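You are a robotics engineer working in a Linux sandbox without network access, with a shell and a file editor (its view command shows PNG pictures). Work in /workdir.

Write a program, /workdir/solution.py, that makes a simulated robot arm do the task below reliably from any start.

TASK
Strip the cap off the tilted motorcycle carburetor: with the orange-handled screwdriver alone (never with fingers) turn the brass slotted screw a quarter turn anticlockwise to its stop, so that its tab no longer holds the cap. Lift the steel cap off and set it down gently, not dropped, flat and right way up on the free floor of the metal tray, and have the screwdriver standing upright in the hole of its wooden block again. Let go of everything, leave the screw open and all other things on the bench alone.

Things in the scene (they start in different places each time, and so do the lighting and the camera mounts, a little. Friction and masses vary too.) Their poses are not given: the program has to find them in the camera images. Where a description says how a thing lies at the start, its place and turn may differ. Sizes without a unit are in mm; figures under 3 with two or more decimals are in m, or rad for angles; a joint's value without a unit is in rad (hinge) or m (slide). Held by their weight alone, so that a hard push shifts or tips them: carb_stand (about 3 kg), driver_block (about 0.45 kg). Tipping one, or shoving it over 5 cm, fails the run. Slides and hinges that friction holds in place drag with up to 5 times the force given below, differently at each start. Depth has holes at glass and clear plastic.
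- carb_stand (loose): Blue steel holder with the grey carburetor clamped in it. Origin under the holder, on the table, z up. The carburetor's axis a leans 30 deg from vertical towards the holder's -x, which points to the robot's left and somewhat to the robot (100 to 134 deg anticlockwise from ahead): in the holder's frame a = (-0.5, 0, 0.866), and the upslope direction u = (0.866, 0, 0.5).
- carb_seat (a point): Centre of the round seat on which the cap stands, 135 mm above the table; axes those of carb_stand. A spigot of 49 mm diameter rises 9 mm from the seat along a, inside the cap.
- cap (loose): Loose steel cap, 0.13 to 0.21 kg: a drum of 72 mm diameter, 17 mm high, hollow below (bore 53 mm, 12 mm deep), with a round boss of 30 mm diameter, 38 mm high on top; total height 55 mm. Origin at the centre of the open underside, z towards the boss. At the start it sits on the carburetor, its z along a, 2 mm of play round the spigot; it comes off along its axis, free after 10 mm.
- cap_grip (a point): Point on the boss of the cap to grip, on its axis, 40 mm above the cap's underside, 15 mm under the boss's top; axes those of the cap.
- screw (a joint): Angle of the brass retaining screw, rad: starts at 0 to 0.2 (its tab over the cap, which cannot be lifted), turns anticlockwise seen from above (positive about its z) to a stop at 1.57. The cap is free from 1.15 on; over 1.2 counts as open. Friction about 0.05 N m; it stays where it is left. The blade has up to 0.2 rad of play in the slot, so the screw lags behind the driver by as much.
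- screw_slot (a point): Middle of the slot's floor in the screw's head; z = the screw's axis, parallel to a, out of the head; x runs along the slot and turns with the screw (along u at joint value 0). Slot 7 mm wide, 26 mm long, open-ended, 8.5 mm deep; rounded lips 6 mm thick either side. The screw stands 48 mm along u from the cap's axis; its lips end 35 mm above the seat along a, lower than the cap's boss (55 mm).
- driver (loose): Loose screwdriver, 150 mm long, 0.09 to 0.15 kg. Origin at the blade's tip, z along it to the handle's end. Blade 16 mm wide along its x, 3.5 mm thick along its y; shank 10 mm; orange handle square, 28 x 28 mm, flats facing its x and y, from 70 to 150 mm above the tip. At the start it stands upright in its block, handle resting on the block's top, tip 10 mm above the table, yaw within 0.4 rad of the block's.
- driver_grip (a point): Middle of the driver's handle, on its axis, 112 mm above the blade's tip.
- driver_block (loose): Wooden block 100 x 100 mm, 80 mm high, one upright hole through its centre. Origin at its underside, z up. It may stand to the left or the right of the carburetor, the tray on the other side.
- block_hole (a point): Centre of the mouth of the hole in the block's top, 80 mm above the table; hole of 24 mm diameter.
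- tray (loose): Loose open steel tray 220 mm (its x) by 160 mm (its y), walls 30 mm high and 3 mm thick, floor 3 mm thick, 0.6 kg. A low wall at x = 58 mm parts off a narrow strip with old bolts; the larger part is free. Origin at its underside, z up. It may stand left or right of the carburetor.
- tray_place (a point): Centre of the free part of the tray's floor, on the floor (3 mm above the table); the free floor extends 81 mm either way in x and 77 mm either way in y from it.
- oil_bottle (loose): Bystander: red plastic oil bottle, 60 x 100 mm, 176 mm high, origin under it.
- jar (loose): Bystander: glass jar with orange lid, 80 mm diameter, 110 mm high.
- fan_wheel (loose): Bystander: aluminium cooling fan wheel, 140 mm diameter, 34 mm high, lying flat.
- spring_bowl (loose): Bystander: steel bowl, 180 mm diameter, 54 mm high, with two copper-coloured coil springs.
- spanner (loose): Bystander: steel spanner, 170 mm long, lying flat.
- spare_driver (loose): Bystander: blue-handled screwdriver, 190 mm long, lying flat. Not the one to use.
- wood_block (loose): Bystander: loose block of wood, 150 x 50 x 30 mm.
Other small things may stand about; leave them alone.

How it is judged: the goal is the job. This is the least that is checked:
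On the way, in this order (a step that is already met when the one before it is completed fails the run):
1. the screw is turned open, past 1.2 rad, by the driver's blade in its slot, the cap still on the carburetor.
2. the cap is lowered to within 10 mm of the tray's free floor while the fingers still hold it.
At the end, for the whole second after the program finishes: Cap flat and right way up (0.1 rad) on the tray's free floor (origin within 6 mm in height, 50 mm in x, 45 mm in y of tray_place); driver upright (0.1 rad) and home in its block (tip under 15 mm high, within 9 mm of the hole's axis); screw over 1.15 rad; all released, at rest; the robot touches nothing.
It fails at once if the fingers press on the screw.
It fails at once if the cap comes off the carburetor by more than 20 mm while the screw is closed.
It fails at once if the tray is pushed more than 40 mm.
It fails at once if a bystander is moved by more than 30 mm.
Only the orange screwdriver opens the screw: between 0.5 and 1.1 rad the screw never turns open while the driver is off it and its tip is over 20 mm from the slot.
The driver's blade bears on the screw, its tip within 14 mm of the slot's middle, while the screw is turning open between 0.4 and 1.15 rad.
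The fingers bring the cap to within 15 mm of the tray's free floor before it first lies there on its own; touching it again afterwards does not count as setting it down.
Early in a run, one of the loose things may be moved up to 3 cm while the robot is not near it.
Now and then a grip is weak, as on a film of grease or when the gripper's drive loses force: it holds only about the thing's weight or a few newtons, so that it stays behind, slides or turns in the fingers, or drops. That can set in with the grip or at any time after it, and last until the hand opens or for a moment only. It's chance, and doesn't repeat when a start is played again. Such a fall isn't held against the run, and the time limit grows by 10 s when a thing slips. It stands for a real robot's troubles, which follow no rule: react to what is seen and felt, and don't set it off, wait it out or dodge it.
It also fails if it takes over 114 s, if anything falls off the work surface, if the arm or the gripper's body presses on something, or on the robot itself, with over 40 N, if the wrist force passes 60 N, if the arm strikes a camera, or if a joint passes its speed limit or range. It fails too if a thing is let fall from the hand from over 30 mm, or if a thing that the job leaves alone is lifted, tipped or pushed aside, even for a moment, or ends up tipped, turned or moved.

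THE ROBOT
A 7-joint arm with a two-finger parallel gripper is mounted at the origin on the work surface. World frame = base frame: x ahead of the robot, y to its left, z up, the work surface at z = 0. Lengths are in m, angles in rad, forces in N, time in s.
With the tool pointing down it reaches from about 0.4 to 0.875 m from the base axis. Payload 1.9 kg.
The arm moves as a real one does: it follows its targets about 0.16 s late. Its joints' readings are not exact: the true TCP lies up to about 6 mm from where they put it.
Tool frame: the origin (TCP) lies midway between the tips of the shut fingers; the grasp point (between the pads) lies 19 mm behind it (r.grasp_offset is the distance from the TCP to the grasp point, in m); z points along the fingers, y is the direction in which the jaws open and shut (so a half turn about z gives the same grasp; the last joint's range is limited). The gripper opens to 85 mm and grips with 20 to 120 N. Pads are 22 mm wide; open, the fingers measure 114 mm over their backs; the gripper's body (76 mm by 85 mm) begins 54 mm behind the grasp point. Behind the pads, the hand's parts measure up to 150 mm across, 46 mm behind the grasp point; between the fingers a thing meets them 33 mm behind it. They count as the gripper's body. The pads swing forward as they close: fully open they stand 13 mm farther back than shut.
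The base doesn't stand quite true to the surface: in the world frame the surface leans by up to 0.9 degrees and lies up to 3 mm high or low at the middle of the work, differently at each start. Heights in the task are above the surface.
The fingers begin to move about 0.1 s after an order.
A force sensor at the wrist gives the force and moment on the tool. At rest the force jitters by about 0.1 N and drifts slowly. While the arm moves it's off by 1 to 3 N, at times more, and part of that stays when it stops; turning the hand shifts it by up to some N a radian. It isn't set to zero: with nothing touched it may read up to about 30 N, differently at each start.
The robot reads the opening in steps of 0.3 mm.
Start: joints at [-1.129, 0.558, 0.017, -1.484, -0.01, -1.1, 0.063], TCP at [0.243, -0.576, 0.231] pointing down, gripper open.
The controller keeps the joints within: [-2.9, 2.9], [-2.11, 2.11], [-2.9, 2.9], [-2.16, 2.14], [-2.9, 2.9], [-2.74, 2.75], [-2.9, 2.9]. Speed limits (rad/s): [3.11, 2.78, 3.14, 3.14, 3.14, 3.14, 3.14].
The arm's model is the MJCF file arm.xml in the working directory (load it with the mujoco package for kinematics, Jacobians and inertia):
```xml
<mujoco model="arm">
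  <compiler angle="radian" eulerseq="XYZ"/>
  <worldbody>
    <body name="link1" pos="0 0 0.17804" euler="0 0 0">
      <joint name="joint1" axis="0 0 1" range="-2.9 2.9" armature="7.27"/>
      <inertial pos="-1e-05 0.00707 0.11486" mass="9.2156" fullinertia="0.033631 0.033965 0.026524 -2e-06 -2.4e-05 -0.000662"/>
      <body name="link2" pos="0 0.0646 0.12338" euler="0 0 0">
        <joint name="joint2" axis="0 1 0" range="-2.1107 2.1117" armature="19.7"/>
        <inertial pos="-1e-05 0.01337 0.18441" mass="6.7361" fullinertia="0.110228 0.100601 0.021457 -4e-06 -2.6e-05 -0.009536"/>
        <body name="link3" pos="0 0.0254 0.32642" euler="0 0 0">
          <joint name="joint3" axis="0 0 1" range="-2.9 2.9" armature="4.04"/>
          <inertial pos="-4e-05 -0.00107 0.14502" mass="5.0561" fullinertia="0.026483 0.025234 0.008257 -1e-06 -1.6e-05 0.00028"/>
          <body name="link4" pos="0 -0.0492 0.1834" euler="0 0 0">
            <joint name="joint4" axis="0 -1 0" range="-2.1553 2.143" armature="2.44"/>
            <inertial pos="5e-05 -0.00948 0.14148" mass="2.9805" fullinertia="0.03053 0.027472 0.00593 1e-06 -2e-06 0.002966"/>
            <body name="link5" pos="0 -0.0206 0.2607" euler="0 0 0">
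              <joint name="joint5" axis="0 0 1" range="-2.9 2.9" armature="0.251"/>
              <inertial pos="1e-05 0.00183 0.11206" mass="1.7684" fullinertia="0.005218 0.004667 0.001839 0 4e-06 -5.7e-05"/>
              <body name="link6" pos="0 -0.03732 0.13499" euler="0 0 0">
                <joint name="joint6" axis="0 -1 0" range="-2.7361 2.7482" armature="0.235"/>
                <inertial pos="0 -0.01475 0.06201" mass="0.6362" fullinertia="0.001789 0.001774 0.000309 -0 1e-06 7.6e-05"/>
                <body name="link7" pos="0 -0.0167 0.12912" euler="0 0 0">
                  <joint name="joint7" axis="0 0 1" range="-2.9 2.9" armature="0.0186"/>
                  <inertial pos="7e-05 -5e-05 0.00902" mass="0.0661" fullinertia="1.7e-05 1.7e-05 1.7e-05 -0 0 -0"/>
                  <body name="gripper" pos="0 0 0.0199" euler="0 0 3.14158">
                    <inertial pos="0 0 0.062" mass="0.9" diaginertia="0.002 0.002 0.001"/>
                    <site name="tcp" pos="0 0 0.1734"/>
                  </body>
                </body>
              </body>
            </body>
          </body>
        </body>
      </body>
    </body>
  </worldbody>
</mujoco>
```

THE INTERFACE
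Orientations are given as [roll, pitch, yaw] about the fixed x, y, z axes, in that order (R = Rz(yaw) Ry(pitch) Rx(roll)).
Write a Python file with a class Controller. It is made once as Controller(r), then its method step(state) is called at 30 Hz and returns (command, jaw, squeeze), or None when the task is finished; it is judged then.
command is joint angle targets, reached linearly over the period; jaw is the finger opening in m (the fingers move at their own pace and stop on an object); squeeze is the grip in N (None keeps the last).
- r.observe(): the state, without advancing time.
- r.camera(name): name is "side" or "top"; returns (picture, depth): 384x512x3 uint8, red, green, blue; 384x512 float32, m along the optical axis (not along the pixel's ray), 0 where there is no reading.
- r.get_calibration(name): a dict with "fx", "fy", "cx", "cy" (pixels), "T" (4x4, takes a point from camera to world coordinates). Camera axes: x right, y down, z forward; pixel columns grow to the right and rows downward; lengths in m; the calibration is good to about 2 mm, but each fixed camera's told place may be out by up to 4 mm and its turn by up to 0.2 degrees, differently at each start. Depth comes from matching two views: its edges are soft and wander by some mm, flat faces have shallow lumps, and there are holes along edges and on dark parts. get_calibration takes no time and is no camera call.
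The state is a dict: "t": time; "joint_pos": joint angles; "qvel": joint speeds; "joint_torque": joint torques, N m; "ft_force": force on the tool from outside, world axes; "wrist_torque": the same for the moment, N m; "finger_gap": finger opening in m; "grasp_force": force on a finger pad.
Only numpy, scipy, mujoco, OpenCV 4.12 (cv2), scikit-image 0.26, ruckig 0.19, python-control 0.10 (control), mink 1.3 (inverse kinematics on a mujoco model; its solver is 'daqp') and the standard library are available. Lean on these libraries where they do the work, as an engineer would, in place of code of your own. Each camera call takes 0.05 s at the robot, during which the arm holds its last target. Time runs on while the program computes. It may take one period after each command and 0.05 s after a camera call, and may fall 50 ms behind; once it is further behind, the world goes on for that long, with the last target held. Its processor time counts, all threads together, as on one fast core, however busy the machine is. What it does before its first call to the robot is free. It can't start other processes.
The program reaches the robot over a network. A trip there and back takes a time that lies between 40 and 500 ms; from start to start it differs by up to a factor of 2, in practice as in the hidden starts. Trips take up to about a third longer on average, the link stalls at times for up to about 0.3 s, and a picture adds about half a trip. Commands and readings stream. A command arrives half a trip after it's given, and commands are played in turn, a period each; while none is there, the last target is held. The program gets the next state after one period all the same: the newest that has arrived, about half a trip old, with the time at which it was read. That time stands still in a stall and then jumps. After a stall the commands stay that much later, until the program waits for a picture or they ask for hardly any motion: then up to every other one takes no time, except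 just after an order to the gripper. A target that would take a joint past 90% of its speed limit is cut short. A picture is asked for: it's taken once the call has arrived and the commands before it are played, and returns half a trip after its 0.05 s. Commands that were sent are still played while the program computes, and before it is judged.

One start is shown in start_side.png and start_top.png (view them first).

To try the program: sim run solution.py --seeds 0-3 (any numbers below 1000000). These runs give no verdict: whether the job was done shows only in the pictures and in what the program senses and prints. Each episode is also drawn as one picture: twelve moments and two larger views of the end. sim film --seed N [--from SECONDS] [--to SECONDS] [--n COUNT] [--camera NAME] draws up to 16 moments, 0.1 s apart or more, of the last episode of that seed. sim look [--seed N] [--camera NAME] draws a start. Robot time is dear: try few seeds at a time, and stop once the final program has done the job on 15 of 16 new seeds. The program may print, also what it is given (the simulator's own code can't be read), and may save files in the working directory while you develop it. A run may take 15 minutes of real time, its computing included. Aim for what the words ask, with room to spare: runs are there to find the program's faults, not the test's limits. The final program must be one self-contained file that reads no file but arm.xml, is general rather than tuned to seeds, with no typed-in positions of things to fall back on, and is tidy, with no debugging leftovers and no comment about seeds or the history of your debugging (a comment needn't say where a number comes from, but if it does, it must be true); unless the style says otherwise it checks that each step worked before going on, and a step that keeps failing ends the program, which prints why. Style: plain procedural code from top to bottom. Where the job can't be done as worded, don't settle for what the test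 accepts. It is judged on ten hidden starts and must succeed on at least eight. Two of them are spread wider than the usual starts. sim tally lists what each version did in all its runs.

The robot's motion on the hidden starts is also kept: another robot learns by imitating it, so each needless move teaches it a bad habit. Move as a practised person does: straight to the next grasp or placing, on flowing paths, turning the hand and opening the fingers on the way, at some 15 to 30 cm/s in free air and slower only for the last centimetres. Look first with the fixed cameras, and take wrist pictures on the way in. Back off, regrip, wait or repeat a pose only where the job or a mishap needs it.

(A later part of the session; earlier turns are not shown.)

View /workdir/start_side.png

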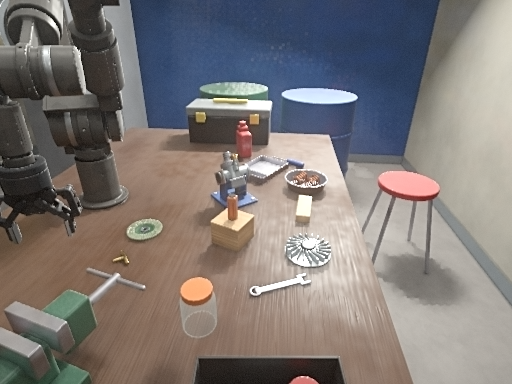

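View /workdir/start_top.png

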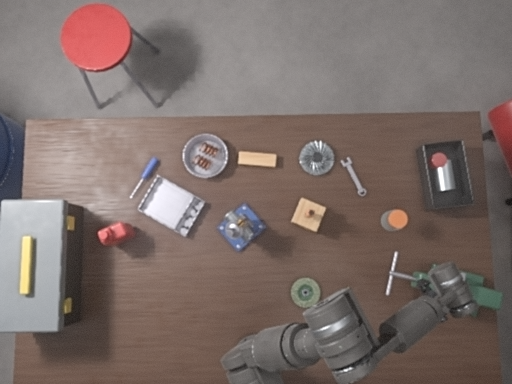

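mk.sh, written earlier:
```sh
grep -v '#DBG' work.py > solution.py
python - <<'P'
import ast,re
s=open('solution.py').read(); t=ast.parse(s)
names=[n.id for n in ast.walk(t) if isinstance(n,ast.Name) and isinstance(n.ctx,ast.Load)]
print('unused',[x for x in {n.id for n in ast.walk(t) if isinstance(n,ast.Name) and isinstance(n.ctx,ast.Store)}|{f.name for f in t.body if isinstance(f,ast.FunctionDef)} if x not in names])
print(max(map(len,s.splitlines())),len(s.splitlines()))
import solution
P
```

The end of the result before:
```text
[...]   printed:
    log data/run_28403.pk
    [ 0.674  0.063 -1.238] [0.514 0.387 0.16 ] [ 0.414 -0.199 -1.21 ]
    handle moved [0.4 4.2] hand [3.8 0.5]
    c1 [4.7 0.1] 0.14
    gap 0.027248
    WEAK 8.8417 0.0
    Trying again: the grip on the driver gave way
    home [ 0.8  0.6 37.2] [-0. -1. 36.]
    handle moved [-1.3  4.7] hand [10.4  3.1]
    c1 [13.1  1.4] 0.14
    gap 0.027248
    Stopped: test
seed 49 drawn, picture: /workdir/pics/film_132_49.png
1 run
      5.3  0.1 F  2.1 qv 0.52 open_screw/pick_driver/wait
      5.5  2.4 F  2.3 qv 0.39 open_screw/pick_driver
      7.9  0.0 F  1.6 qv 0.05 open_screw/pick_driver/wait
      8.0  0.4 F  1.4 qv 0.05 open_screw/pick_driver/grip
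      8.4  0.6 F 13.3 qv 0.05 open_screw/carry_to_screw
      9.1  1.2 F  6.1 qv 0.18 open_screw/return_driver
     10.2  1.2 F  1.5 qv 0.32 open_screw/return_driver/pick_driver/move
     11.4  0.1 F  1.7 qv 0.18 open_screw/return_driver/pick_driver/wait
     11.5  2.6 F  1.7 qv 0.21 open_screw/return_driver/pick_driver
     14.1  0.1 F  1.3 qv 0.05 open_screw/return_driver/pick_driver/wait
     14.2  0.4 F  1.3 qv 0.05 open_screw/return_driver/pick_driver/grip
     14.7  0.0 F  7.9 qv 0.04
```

```bash
cd /workdir && cat > t22.py <<'E'
from off import *
import io,contextlib
ims=[]
def lateral(side,xy,zs,r):
    sight=unit(xy-side.eye[:2]); sw=np.array([-sight[1],sight[0],0]); s=np.arange(-r-.02,r+.0201,.0005)
    P=np.r_[xy,0]+s[:,None,None]*sw+np.asarray(zs)[None,:,None]*UP
    im=np.stack([sample(side,np.log(side.rgb[...,c]+20),P) for c in range(3)],-1)
    g=np.sqrt(abs(im[8:]-im[:-8]).mean(-1)).mean(1); s=s[4:-4]; k=round(2*r/.0005)
    sc=g[k:]+g[:-k]; c=(s[k:]+s[:-k])/2
    return c[sc.argmax()],sw[:2],im
for n in '47743 22257 40619 46842 62448 86924 59091 37123 98363 59952 38287 54711 39559 06071 67605 07476 28403'.split():
    L=setup(n); out=[]
    for p in L['pics'][2:]:
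        pos,R=tool_pose(p['state']['joint_pos'])
        if p['name']=='side' and abs(pos[2]-.2)<.02 and np.linalg.norm(pos[:2]-scene.block[:2])<.04:
            v=V(p); hd=hand_seen(v,pos); h=standing_handle(v,scene.block[:2]); base=hd+.153*scene.up[:2]
            c,sw,im=lateral(v,base,pos[2]+np.linspace(.130,.165,10),.0375)
            c2,_,_=lateral(v,h,np.linspace(.1,.14,10),.015)
            out.append('depth %5.1f rgb %5.1f | handle %5.1f %5.1f'%((hd-pos[:2])@sw*1000,((hd-pos[:2])@sw+c)*1000,(h-scene.block[:2])@sw*1000,((h-scene.block[:2])@sw+c2)*1000))
            u=px(v,np.r_[base,pos[2]+.15]).astype(int); cr=cv2.resize(cv2.copyMakeBorder(p['im'],50,50,50,50,0)[u[1]+10:u[1]+90,u[0]+20:u[0]+80,::-1],None,fx=4,fy=4,interpolation=cv2.INTER_CUBIC)
            for sg in (-1,1):
              for z in (.13,.165): cv2.circle(cr,tuple(((px(v,np.r_[base+sw*(c+sg*.0375),pos[2]+z])-u+[30,40])*4+2).astype(int)),2,(0,255,0),-1)
            ims.append(cr)
    print(n,round(scene.block[1],2),*out,sep='  //  ')
while len(ims)%8: ims.append(0*ims[0])
cv2.imwrite('pics/z0.png',np.vstack([np.hstack(ims[i:i+8]) for i in range(0,len(ims),8)]))
E
python t22.py
```

View /workdir/pics/z0.png

```text
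47743  //  -0.24  //  depth  -0.2 rgb   0.3 | handle   3.2   5.2  //  depth   0.7 rgb  -1.8 | handle  -0.9  -6.9
Traceback (most recent call last):
  File "/workdir/t22.py", line 18, in <module>
    c2,_,_=lateral(v,h,np.linspace(.1,.14,10),.015)
           ~~~~~~~^^^^^^^^^^^^^^^^^^^^^^^^^^^^^^^^^
  File "/workdir/t22.py", line 5, in lateral
    sight=unit(xy-side.eye[:2]); sw=np.array([-sight[1],sight[0],0]); s=np.arange(-r-.02,r+.0201,.0005)
               ~~^~~~~~~~~~~~~
TypeError: unsupported operand type(s) for -: 'NoneType' and 'float'
```

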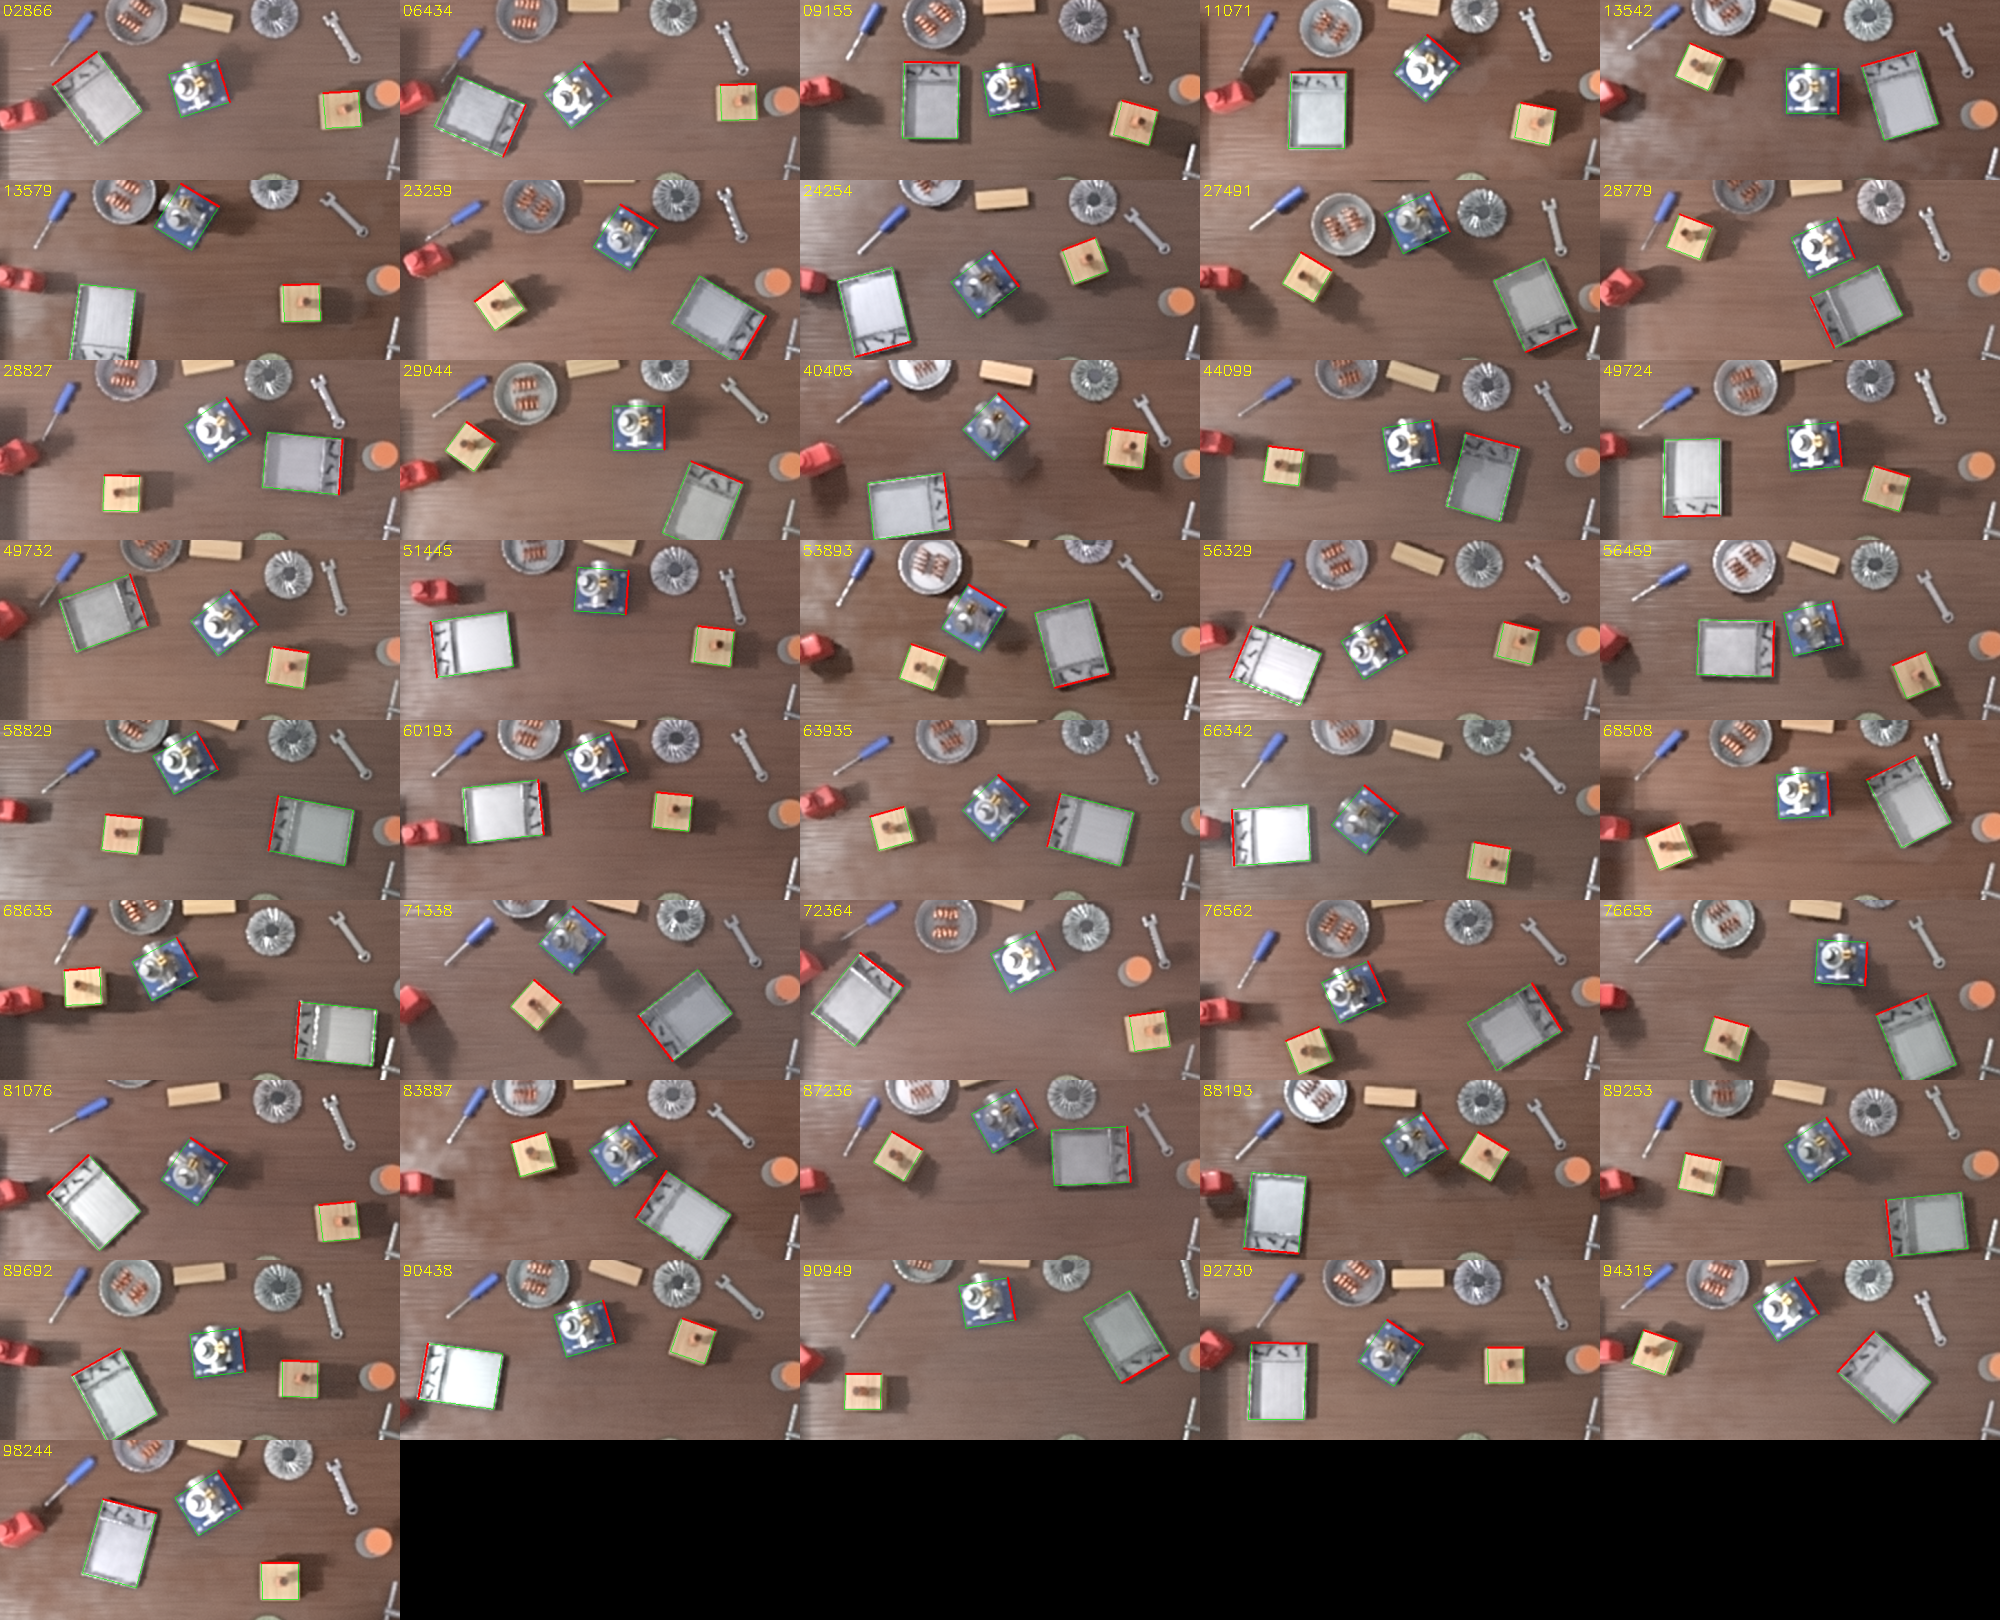

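```bash
cd /workdir && sed -i 's/base=hd+.153\*scene.up\[:2\]/base=hd+.153*scene.up[:2]\n            if h is None: continue/' t22.py && python t22.py
```

View /workdir/pics/z0.png

```text
47743  //  -0.24  //  depth  -0.2 rgb   0.3 | handle   3.2   5.2  //  depth   0.7 rgb  -1.8 | handle  -0.9  -6.9
22257  //  0.35  //  depth  -5.0 rgb  -6.5 | handle  -6.7  -6.7
40619  //  -0.29  //  depth  -2.8 rgb  -3.3 | handle   3.8   4.3
46842  //  -0.22  //  depth   0.8 rgb  -3.2 | handle  -0.9   0.1
62448  //  0.41  //  depth   1.1 rgb  -0.9 | handle  -4.8   0.7
86924  //  -0.28  //  depth   3.8 rgb   0.8 | handle  -0.1  -0.6  //  depth   2.3 rgb   0.8 | handle   1.5   2.0
59091  //  -0.22  //  depth  -0.8 rgb  -1.8 | handle  -5.6  -5.6  //  depth  -5.1 rgb  -3.6 | handle  -5.9  -5.4
37123  //  0.31  //  depth  -0.5 rgb  -0.5 | handle   2.1   3.1  //  depth  -3.1 rgb  -0.1 | handle   1.9   0.9
98363  //  -0.37  //  depth   4.5 rgb   4.5 | handle   0.7  -0.3
59952  //  -0.34  //  depth   4.4 rgb   4.4 | handle   3.0   6.0
38287  //  0.3  //  depth  -4.5 rgb  -3.5 | handle   0.4  -0.6  //  depth  -3.2 rgb  -3.7 | handle   1.8   1.8
54711  //  0.27  //  depth  -0.7 rgb  -0.2 | handle  -8.8  -1.8
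39559  //  -0.21  //  depth   3.7 rgb   1.7 | handle   1.6   1.6
06071  //  0.34  //  depth  -7.9 rgb  -5.9 | handle  -1.8   6.7
67605  //  0.37  //  depth  -6.6 rgb  -3.6 | handle   0.4   6.4
07476  //  0.34  //  depth   3.9 rgb   0.9 | handle  13.2  17.7  //  depth   3.9 rgb   3.4 | handle   9.6  18.1  //  depth   0.5 rgb   3.0 | handle   7.1   7.1
28403  //  0.39  //  depth  -3.8 rgb  -7.3 | handle   1.1  -4.9  //  depth -10.7 rgb -10.2 | handle   2.8  -6.2
```

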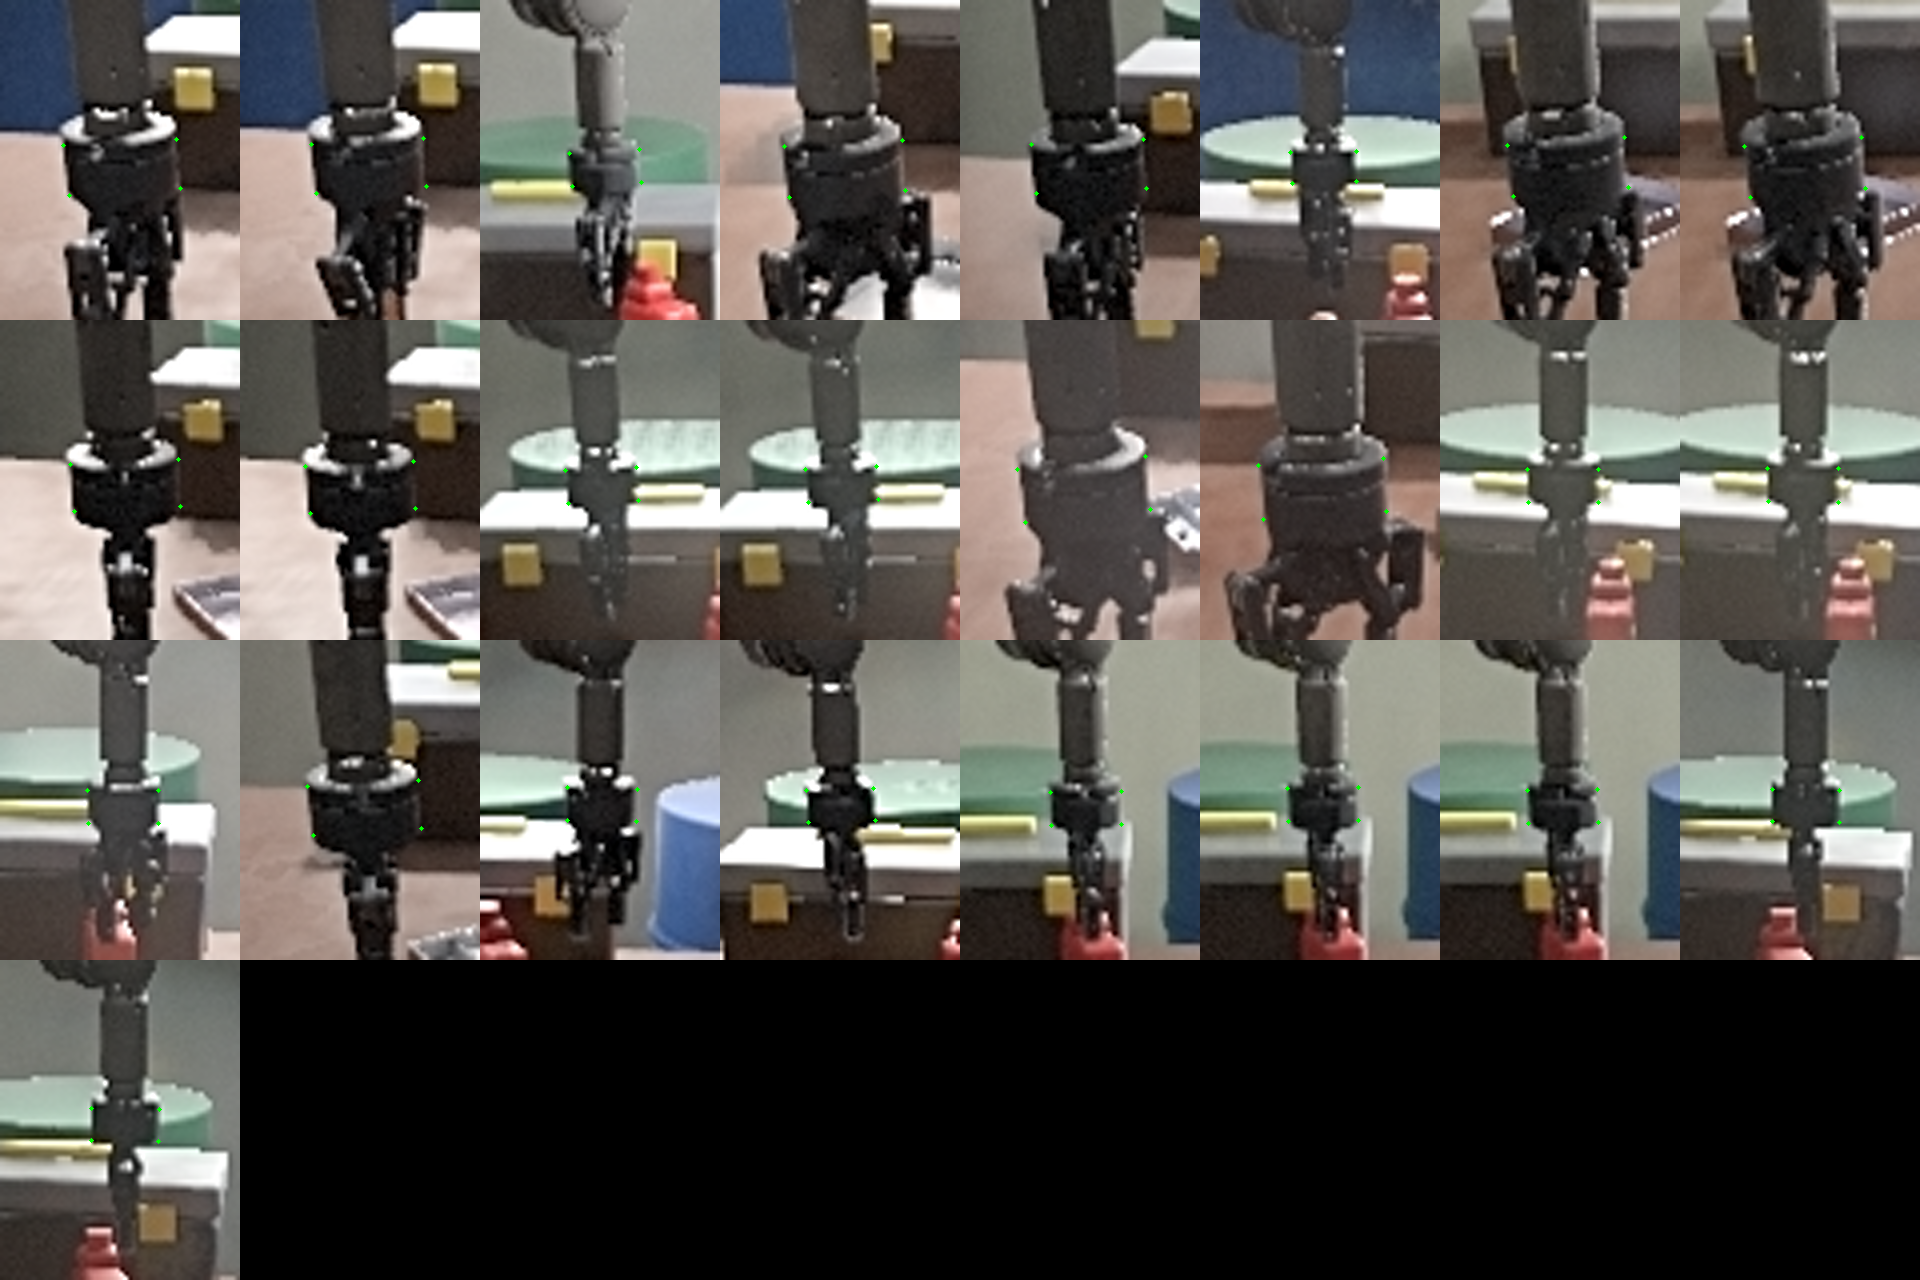

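```bash
cd /workdir && sh mk.sh && sim run solution.py --seeds 52-57; python ends.py 52 53 54 55 56 57; sim tally | tail -1
```

View /workdir/pics/z1.png

```text
unused ['_']
120 1010
seed 52: ran (46.62 s, 0.39 s of it while the program computed)
  peaks (forces smoothed over 0.04 s; joint_speed as a share of its limit): {'wrist_N': 18.76, 'joint_speed': 0.36}
  printed:
    The screw is open and the driver is back in its block.
    The cap is in the tray.
seed 53: ran (45.79 s, 0.42 s of it while the program computed)
  peaks (forces smoothed over 0.04 s; joint_speed as a share of its limit): {'wrist_N': 25.17, 'joint_speed': 0.56}
  printed:
    The screw is open and the driver is back in its block.
    The cap is in the tray.
seed 54: ran (44.53 s, 0.4 s of it while the program computed)
  peaks (forces smoothed over 0.04 s; joint_speed as a share of its limit): {'wrist_N': 23.76, 'joint_speed': 0.55}
  printed:
    The screw is open and the driver is back in its block.
    The cap is in the tray.
seed 55: ran (44.83 s, 0.42 s of it while the program computed)
  peaks (forces smoothed over 0.04 s; joint_speed as a share of its limit): {'wrist_N': 18.31, 'joint_speed': 0.56}
  printed:
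    The screw is open and the driver is back in its block.
    The cap is in the tray.
seed 56: ran (44.32 s, 0.42 s of it while the program computed)
  peaks (forces smoothed over 0.04 s; joint_speed as a share of its limit): {'wrist_N': 22.62, 'joint_speed': 0.57}
  printed:
    The screw is open and the driver is back in its block.
    The cap is in the tray.
seed 57: ran (46.28 s, 0.35 s of it while the program computed)
  peaks (forces smoothed over 0.04 s; joint_speed as a share of its limit): {'wrist_N': 22.77, 'joint_speed': 0.55}
  printed:
    The screw is open and the driver is back in its block.
    The cap is in the tray.
seed 52 drawn, picture: /workdir/pics/film_138_52.png
seed 53 drawn, picture: /workdir/pics/film_138_53.png
seed 54 drawn, picture: /workdir/pics/film_138_54.png
seed 55 drawn, picture: /workdir/pics/film_138_55.png
seed 56 drawn, picture: /workdir/pics/film_138_56.png
seed 57 drawn, picture: /workdir/pics/film_138_57.png
6 run
version 26, solution.py as it stands: 6 runs, on seeds 52-57; peak wrist force 25 N, highest fall 1 mm, largest shift of a thing to be left alone 0 mm
```

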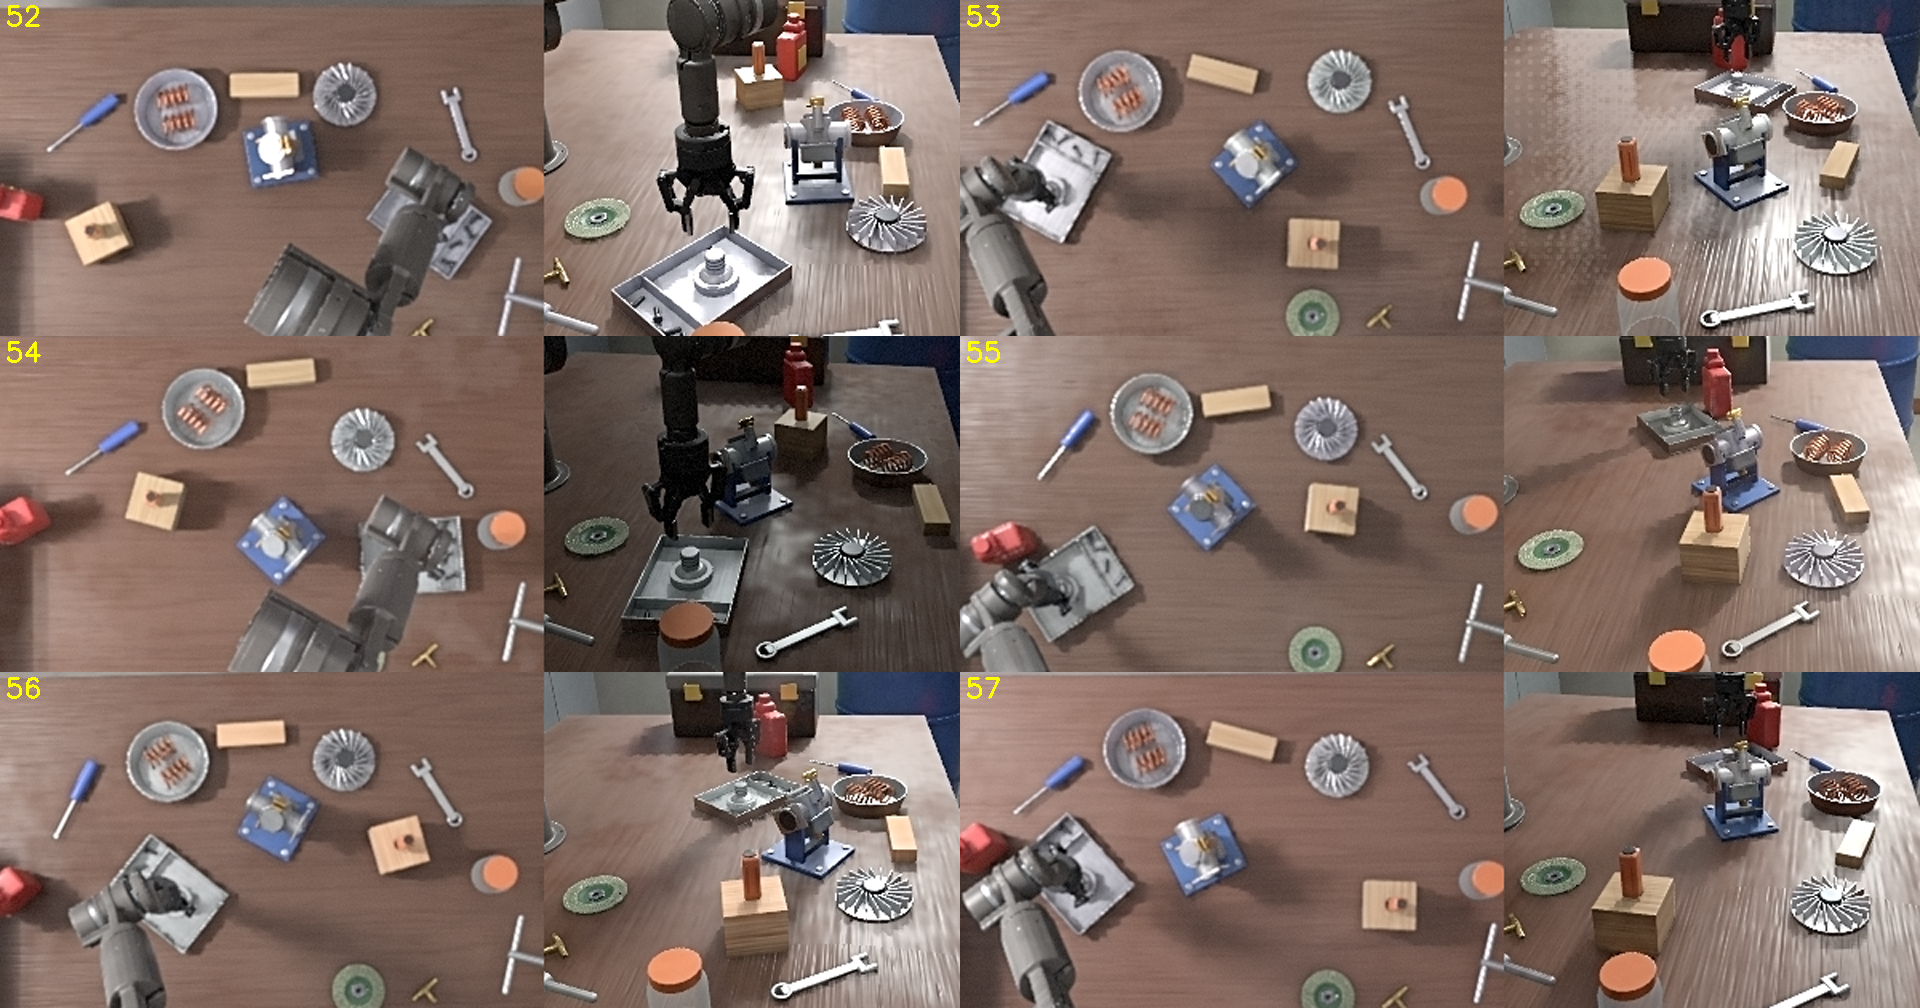

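```bash
cd /workdir && sim run solution.py --seeds 58-62; python ends.py 58 59 60 61 62; sim tally | tail -1
```

View /workdir/pics/z1.png

```text
seed 58: ran (43.73 s, 0.38 s of it while the program computed)
  peaks (forces smoothed over 0.04 s; joint_speed as a share of its limit): {'wrist_N': 28.71, 'joint_speed': 0.56}
  printed:
    The screw is open and the driver is back in its block.
    The cap is in the tray.
seed 59: ran (48.45 s, 0.4 s of it while the program computed)
  peaks (forces smoothed over 0.04 s; joint_speed as a share of its limit): {'wrist_N': 21.13, 'joint_speed': 0.34}
  printed:
    The screw is open and the driver is back in its block.
    The cap is in the tray.
seed 60: ran (45.44 s, 0.38 s of it while the program computed)
  peaks (forces smoothed over 0.04 s; joint_speed as a share of its limit): {'wrist_N': 27.03, 'joint_speed': 0.51}
  printed:
    The screw is open and the driver is back in its block.
    The cap is in the tray.
seed 61: ran (55.61 s, 0.33 s of it while the program computed)
  peaks (forces smoothed over 0.04 s; joint_speed as a share of its limit): {'wrist_N': 26.76, 'joint_speed': 0.41}
  printed:
    Trying again: the grip on the driver gave way
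    The screw is open and the driver is back in its block.
    The cap is in the tray.
seed 62: ran (52.59 s, 0.39 s of it while the program computed)
  peaks (forces smoothed over 0.04 s; joint_speed as a share of its limit): {'wrist_N': 32.71, 'joint_speed': 0.52}
  printed:
    Trying again: the grip on the driver gave way
    The screw is open and the driver is back in its block.
    The cap is in the tray.
seed 58 drawn, picture: /workdir/pics/film_143_58.png
seed 59 drawn, picture: /workdir/pics/film_143_59.png
seed 60 drawn, picture: /workdir/pics/film_143_60.png
seed 61 drawn, picture: /workdir/pics/film_143_61.png
seed 62 drawn, picture: /workdir/pics/film_143_62.png
5 run
version 26, solution.py as it stands: 11 runs, on seeds 52-62; peak wrist force 33 N, highest fall 1 mm, largest shift of a thing to be left alone 0 mm
```

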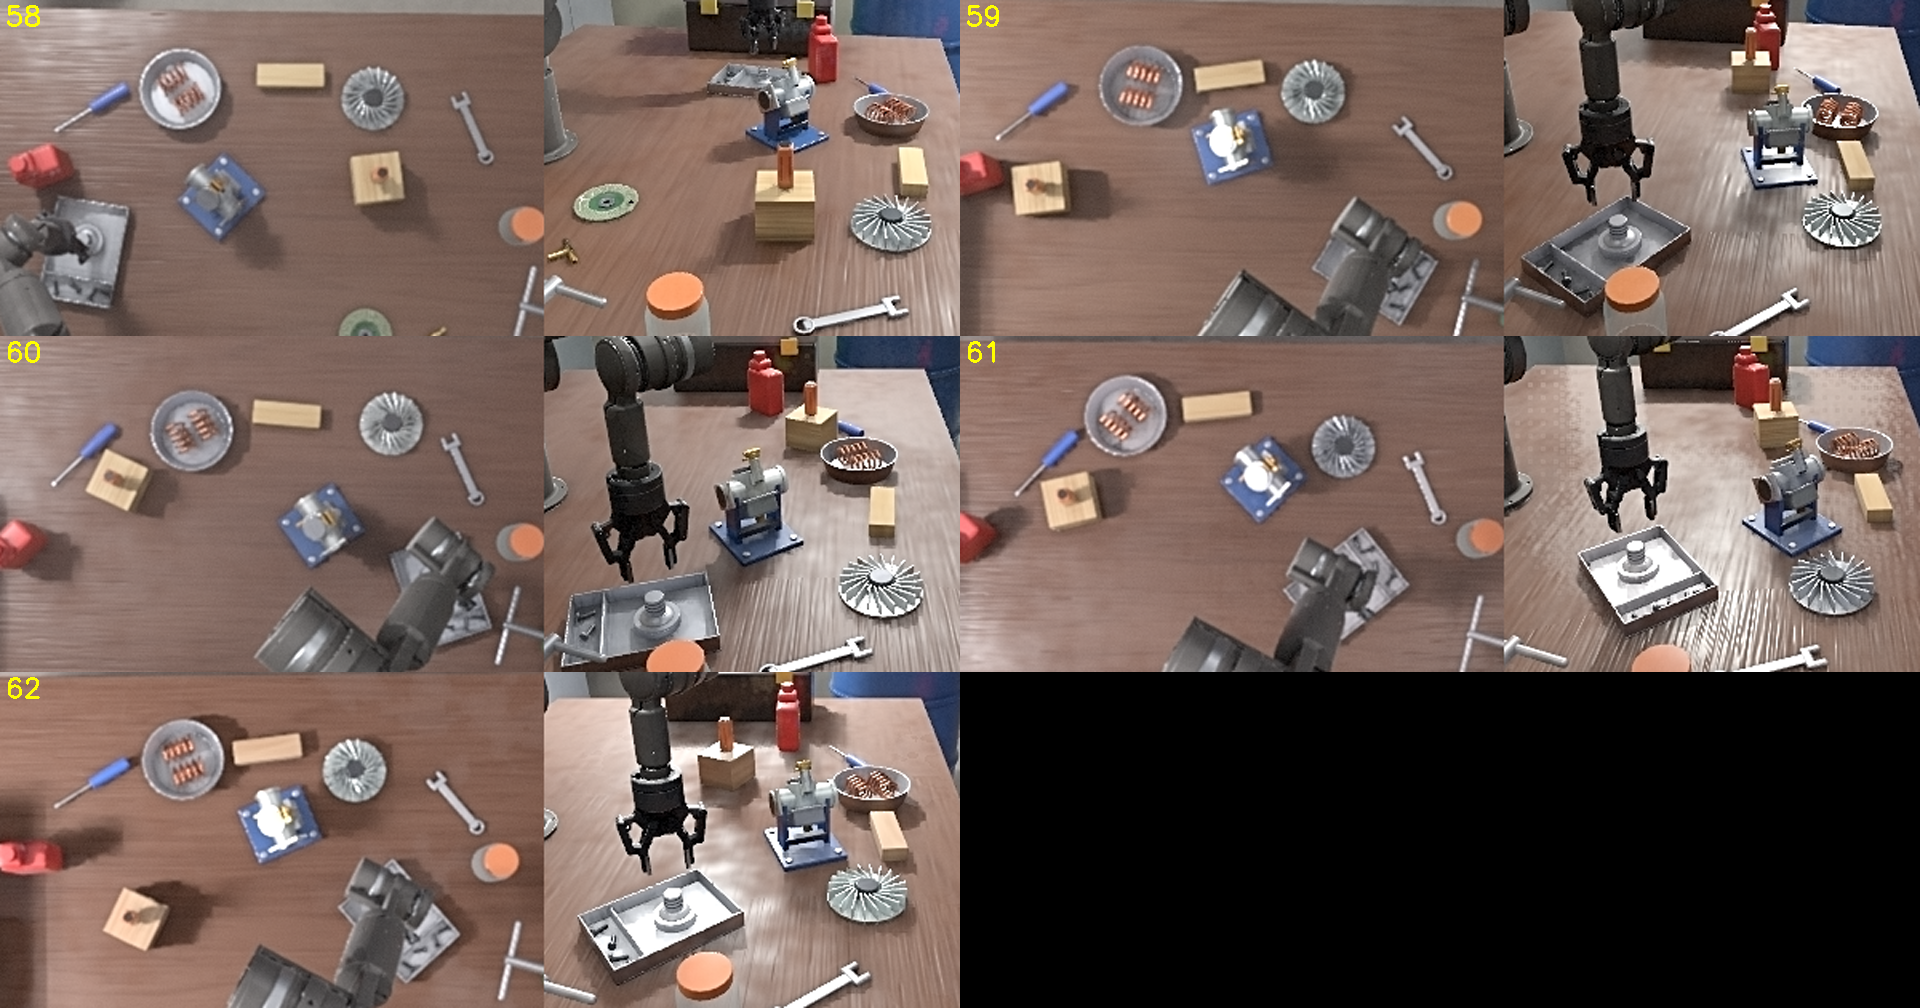

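```bash
cd /workdir && sim run solution.py --seeds 63-67; python ends.py 63 64 65 66 67; sim tally | tail -1
```

View /workdir/pics/z1.png

```text
seed 63: ran (44.84 s, 0.37 s of it while the program computed)
  peaks (forces smoothed over 0.04 s; joint_speed as a share of its limit): {'wrist_N': 26.39, 'joint_speed': 0.55}
  printed:
    The screw is open and the driver is back in its block.
    The cap is in the tray.
seed 64: ran (62.38 s, 0.37 s of it while the program computed)
  peaks (forces smoothed over 0.04 s; joint_speed as a share of its limit): {'wrist_N': 32.99, 'joint_speed': 0.57}
  printed:
    The screw is open and the driver is back in its block.
    The cap is in the tray.
seed 65: ran (45.19 s, 0.37 s of it while the program computed)
  peaks (forces smoothed over 0.04 s; joint_speed as a share of its limit): {'wrist_N': 25.09, 'joint_speed': 0.48}
  printed:
    The screw is open and the driver is back in its block.
    The cap is in the tray.
seed 66: ran (47.53 s, 0.33 s of it while the program computed)
  peaks (forces smoothed over 0.04 s; joint_speed as a share of its limit): {'wrist_N': 25.64, 'joint_speed': 0.46}
  printed:
    The screw is open and the driver is back in its block.
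    The cap is in the tray.
seed 67: ran (44.79 s, 0.35 s of it while the program computed)
  peaks (forces smoothed over 0.04 s; joint_speed as a share of its limit): {'wrist_N': 18.39, 'joint_speed': 0.55}
  printed:
    The screw is open and the driver is back in its block.
    The cap is in the tray.
seed 63 drawn, picture: /workdir/pics/film_148_63.png
seed 64 drawn, picture: /workdir/pics/film_148_64.png
seed 65 drawn, picture: /workdir/pics/film_148_65.png
seed 66 drawn, picture: /workdir/pics/film_148_66.png
seed 67 drawn, picture: /workdir/pics/film_148_67.png
5 run
version 26, solution.py as it stands: 16 runs, on seeds 52-67; peak wrist force 33 N, highest fall 1 mm, largest shift of a thing to be left alone 0 mm
```

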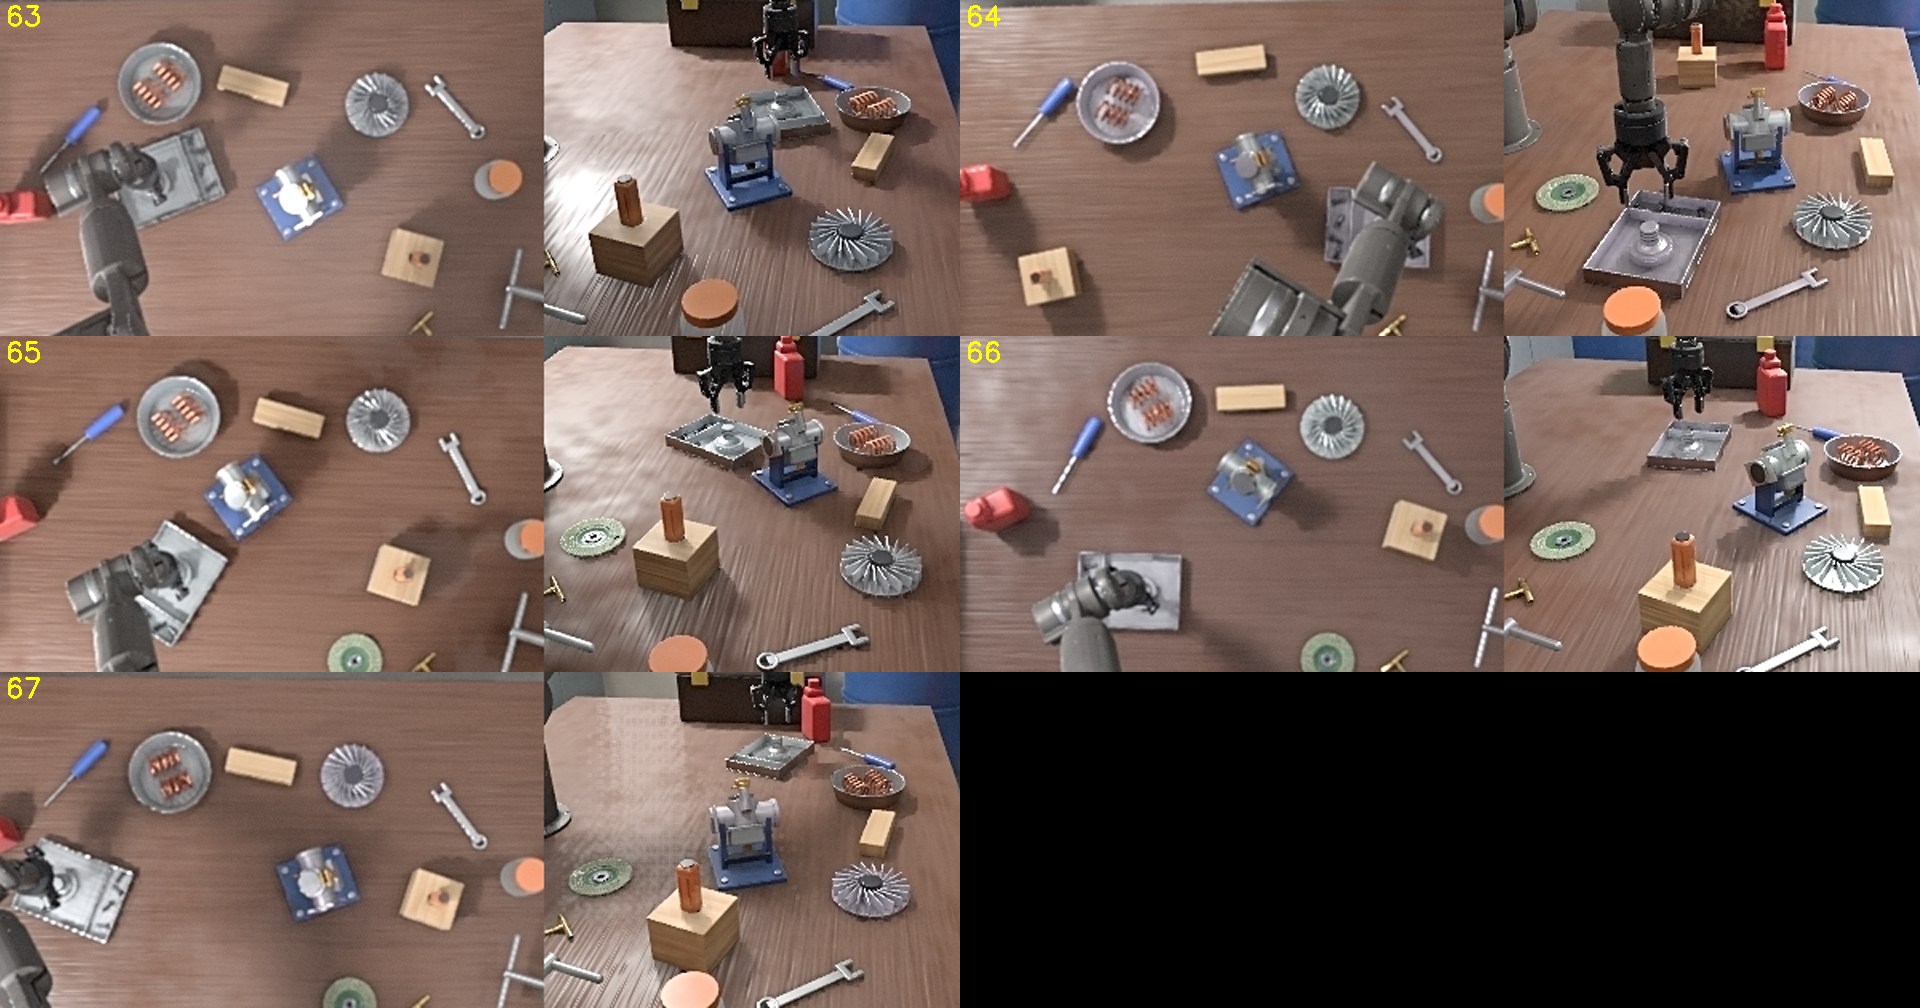

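```bash
cd /workdir && grep -n -i "seed\|DBG\|pickle\|print(" solution.py; grep -n "from_xml_path\|open(" solution.py; sim tally | tail -14
```

View /workdir/pics/film_148_64.png

```text
855:            print("Trying again:", mishap)
860:            print(f"Trying again: the screw stands at {scene.screw:.1f} rad")
970:            print("Trying again:", mishap)
983:    print("The screw is open and the driver is back in its block.")
985:    print("The cap is in the tray.")
1008:            print("Stopped:", reason)
376:    bot.model = mujoco.MjModel.from_xml_path("arm.xml")
versions 1-14: 46 runs
version 15, dev.py: 1 runs, on seeds 12; peak wrist force 22 N, highest fall 0 mm, largest shift of a thing to be left alone 0 mm
version 16, dev.py: 1 runs, on seeds 12; peak wrist force 28 N, highest fall 0 mm, largest shift of a thing to be left alone 0 mm
version 17, dev.py: 1 runs, on seeds 12; peak wrist force 23 N, highest fall 2 mm, largest shift of a thing to be left alone 0 mm
version 18, solution.py: 12 runs, on seeds 16-27; peak wrist force 38 N, highest fall 0 mm, largest shift of a thing to be left alone 0 mm
version 19, dev.py: 2 runs, on seeds 24,27; peak wrist force 36 N, highest fall 0 mm, largest shift of a thing to be left alone 0 mm
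version 20, solution.py: 8 runs, on seeds 28-35; peak wrist force 31 N, highest fall 0 mm, largest shift of a thing to be left alone 0 mm
version 21, grab2.py: 41 runs, on seeds 34,100-139; peak wrist force 0 N, highest fall 0 mm, largest shift of a thing to be left alone 0 mm
version 22, solution.py: 17 runs, on seeds 34,36-51; peak wrist force 67 N, highest fall 2 mm, largest shift of a thing to be left alone 0 mm
version 23, dev.py: 1 runs, on seeds 47; peak wrist force 19 N, highest fall 0 mm, largest shift of a thing to be left alone 0 mm
version 24, dev.py: 1 runs, on seeds 49; peak wrist force 33 N, highest fall 0 mm, largest shift of a thing to be left alone 0 mm
version 25, dev.py: 1 runs, on seeds 49; peak wrist force 13 N, highest fall 0 mm, largest shift of a thing to be left alone 0 mm
version 26, solution.py as it stands: 16 runs, on seeds 52-67; peak wrist force 33 N, highest fall 1 mm, largest shift of a thing to be left alone 0 mm
```

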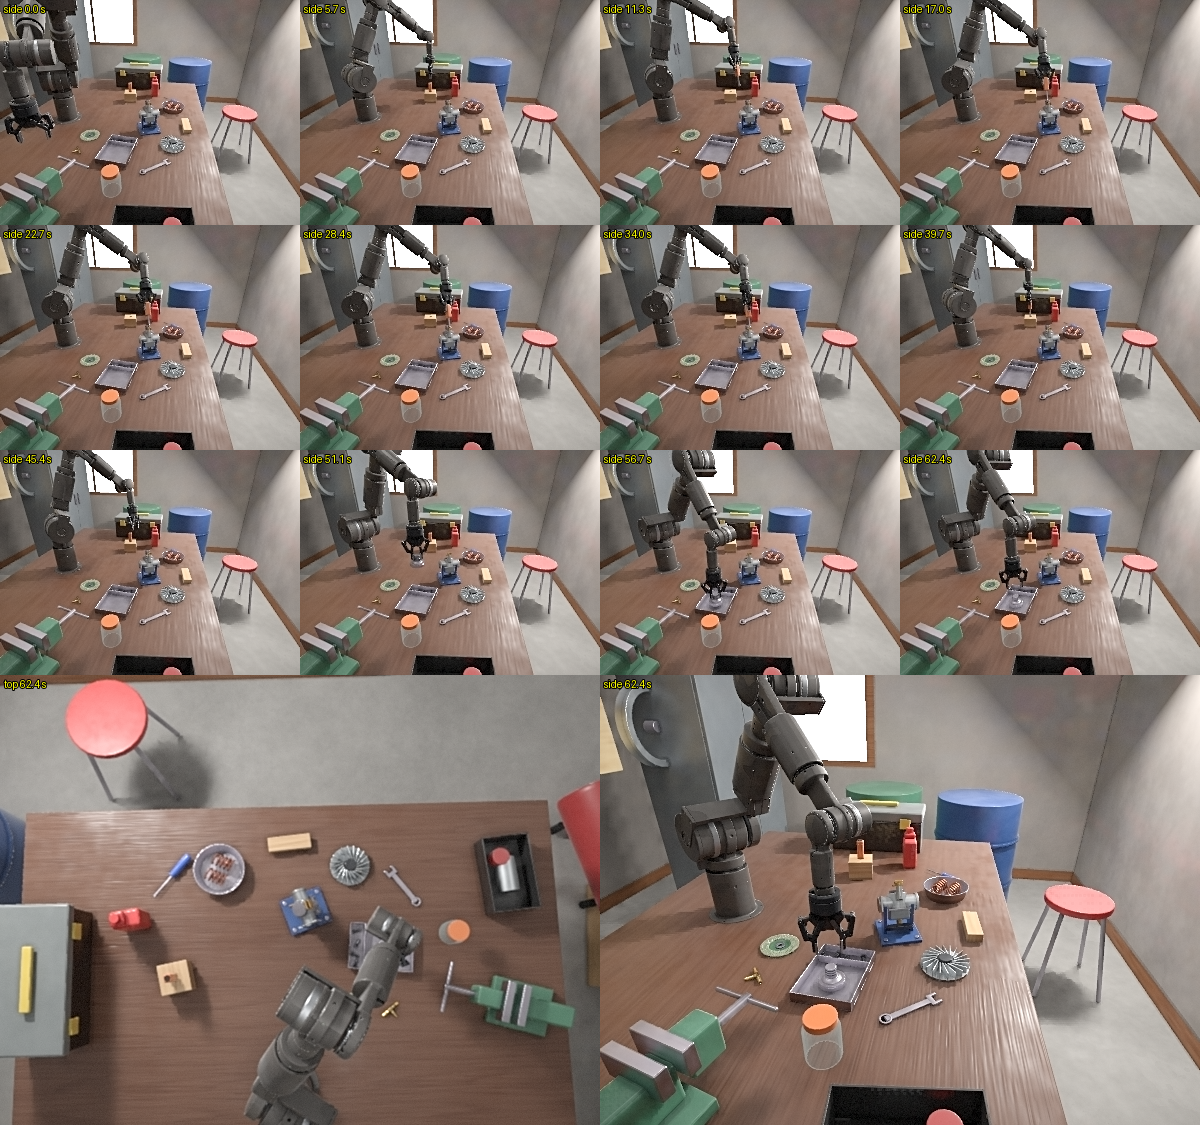

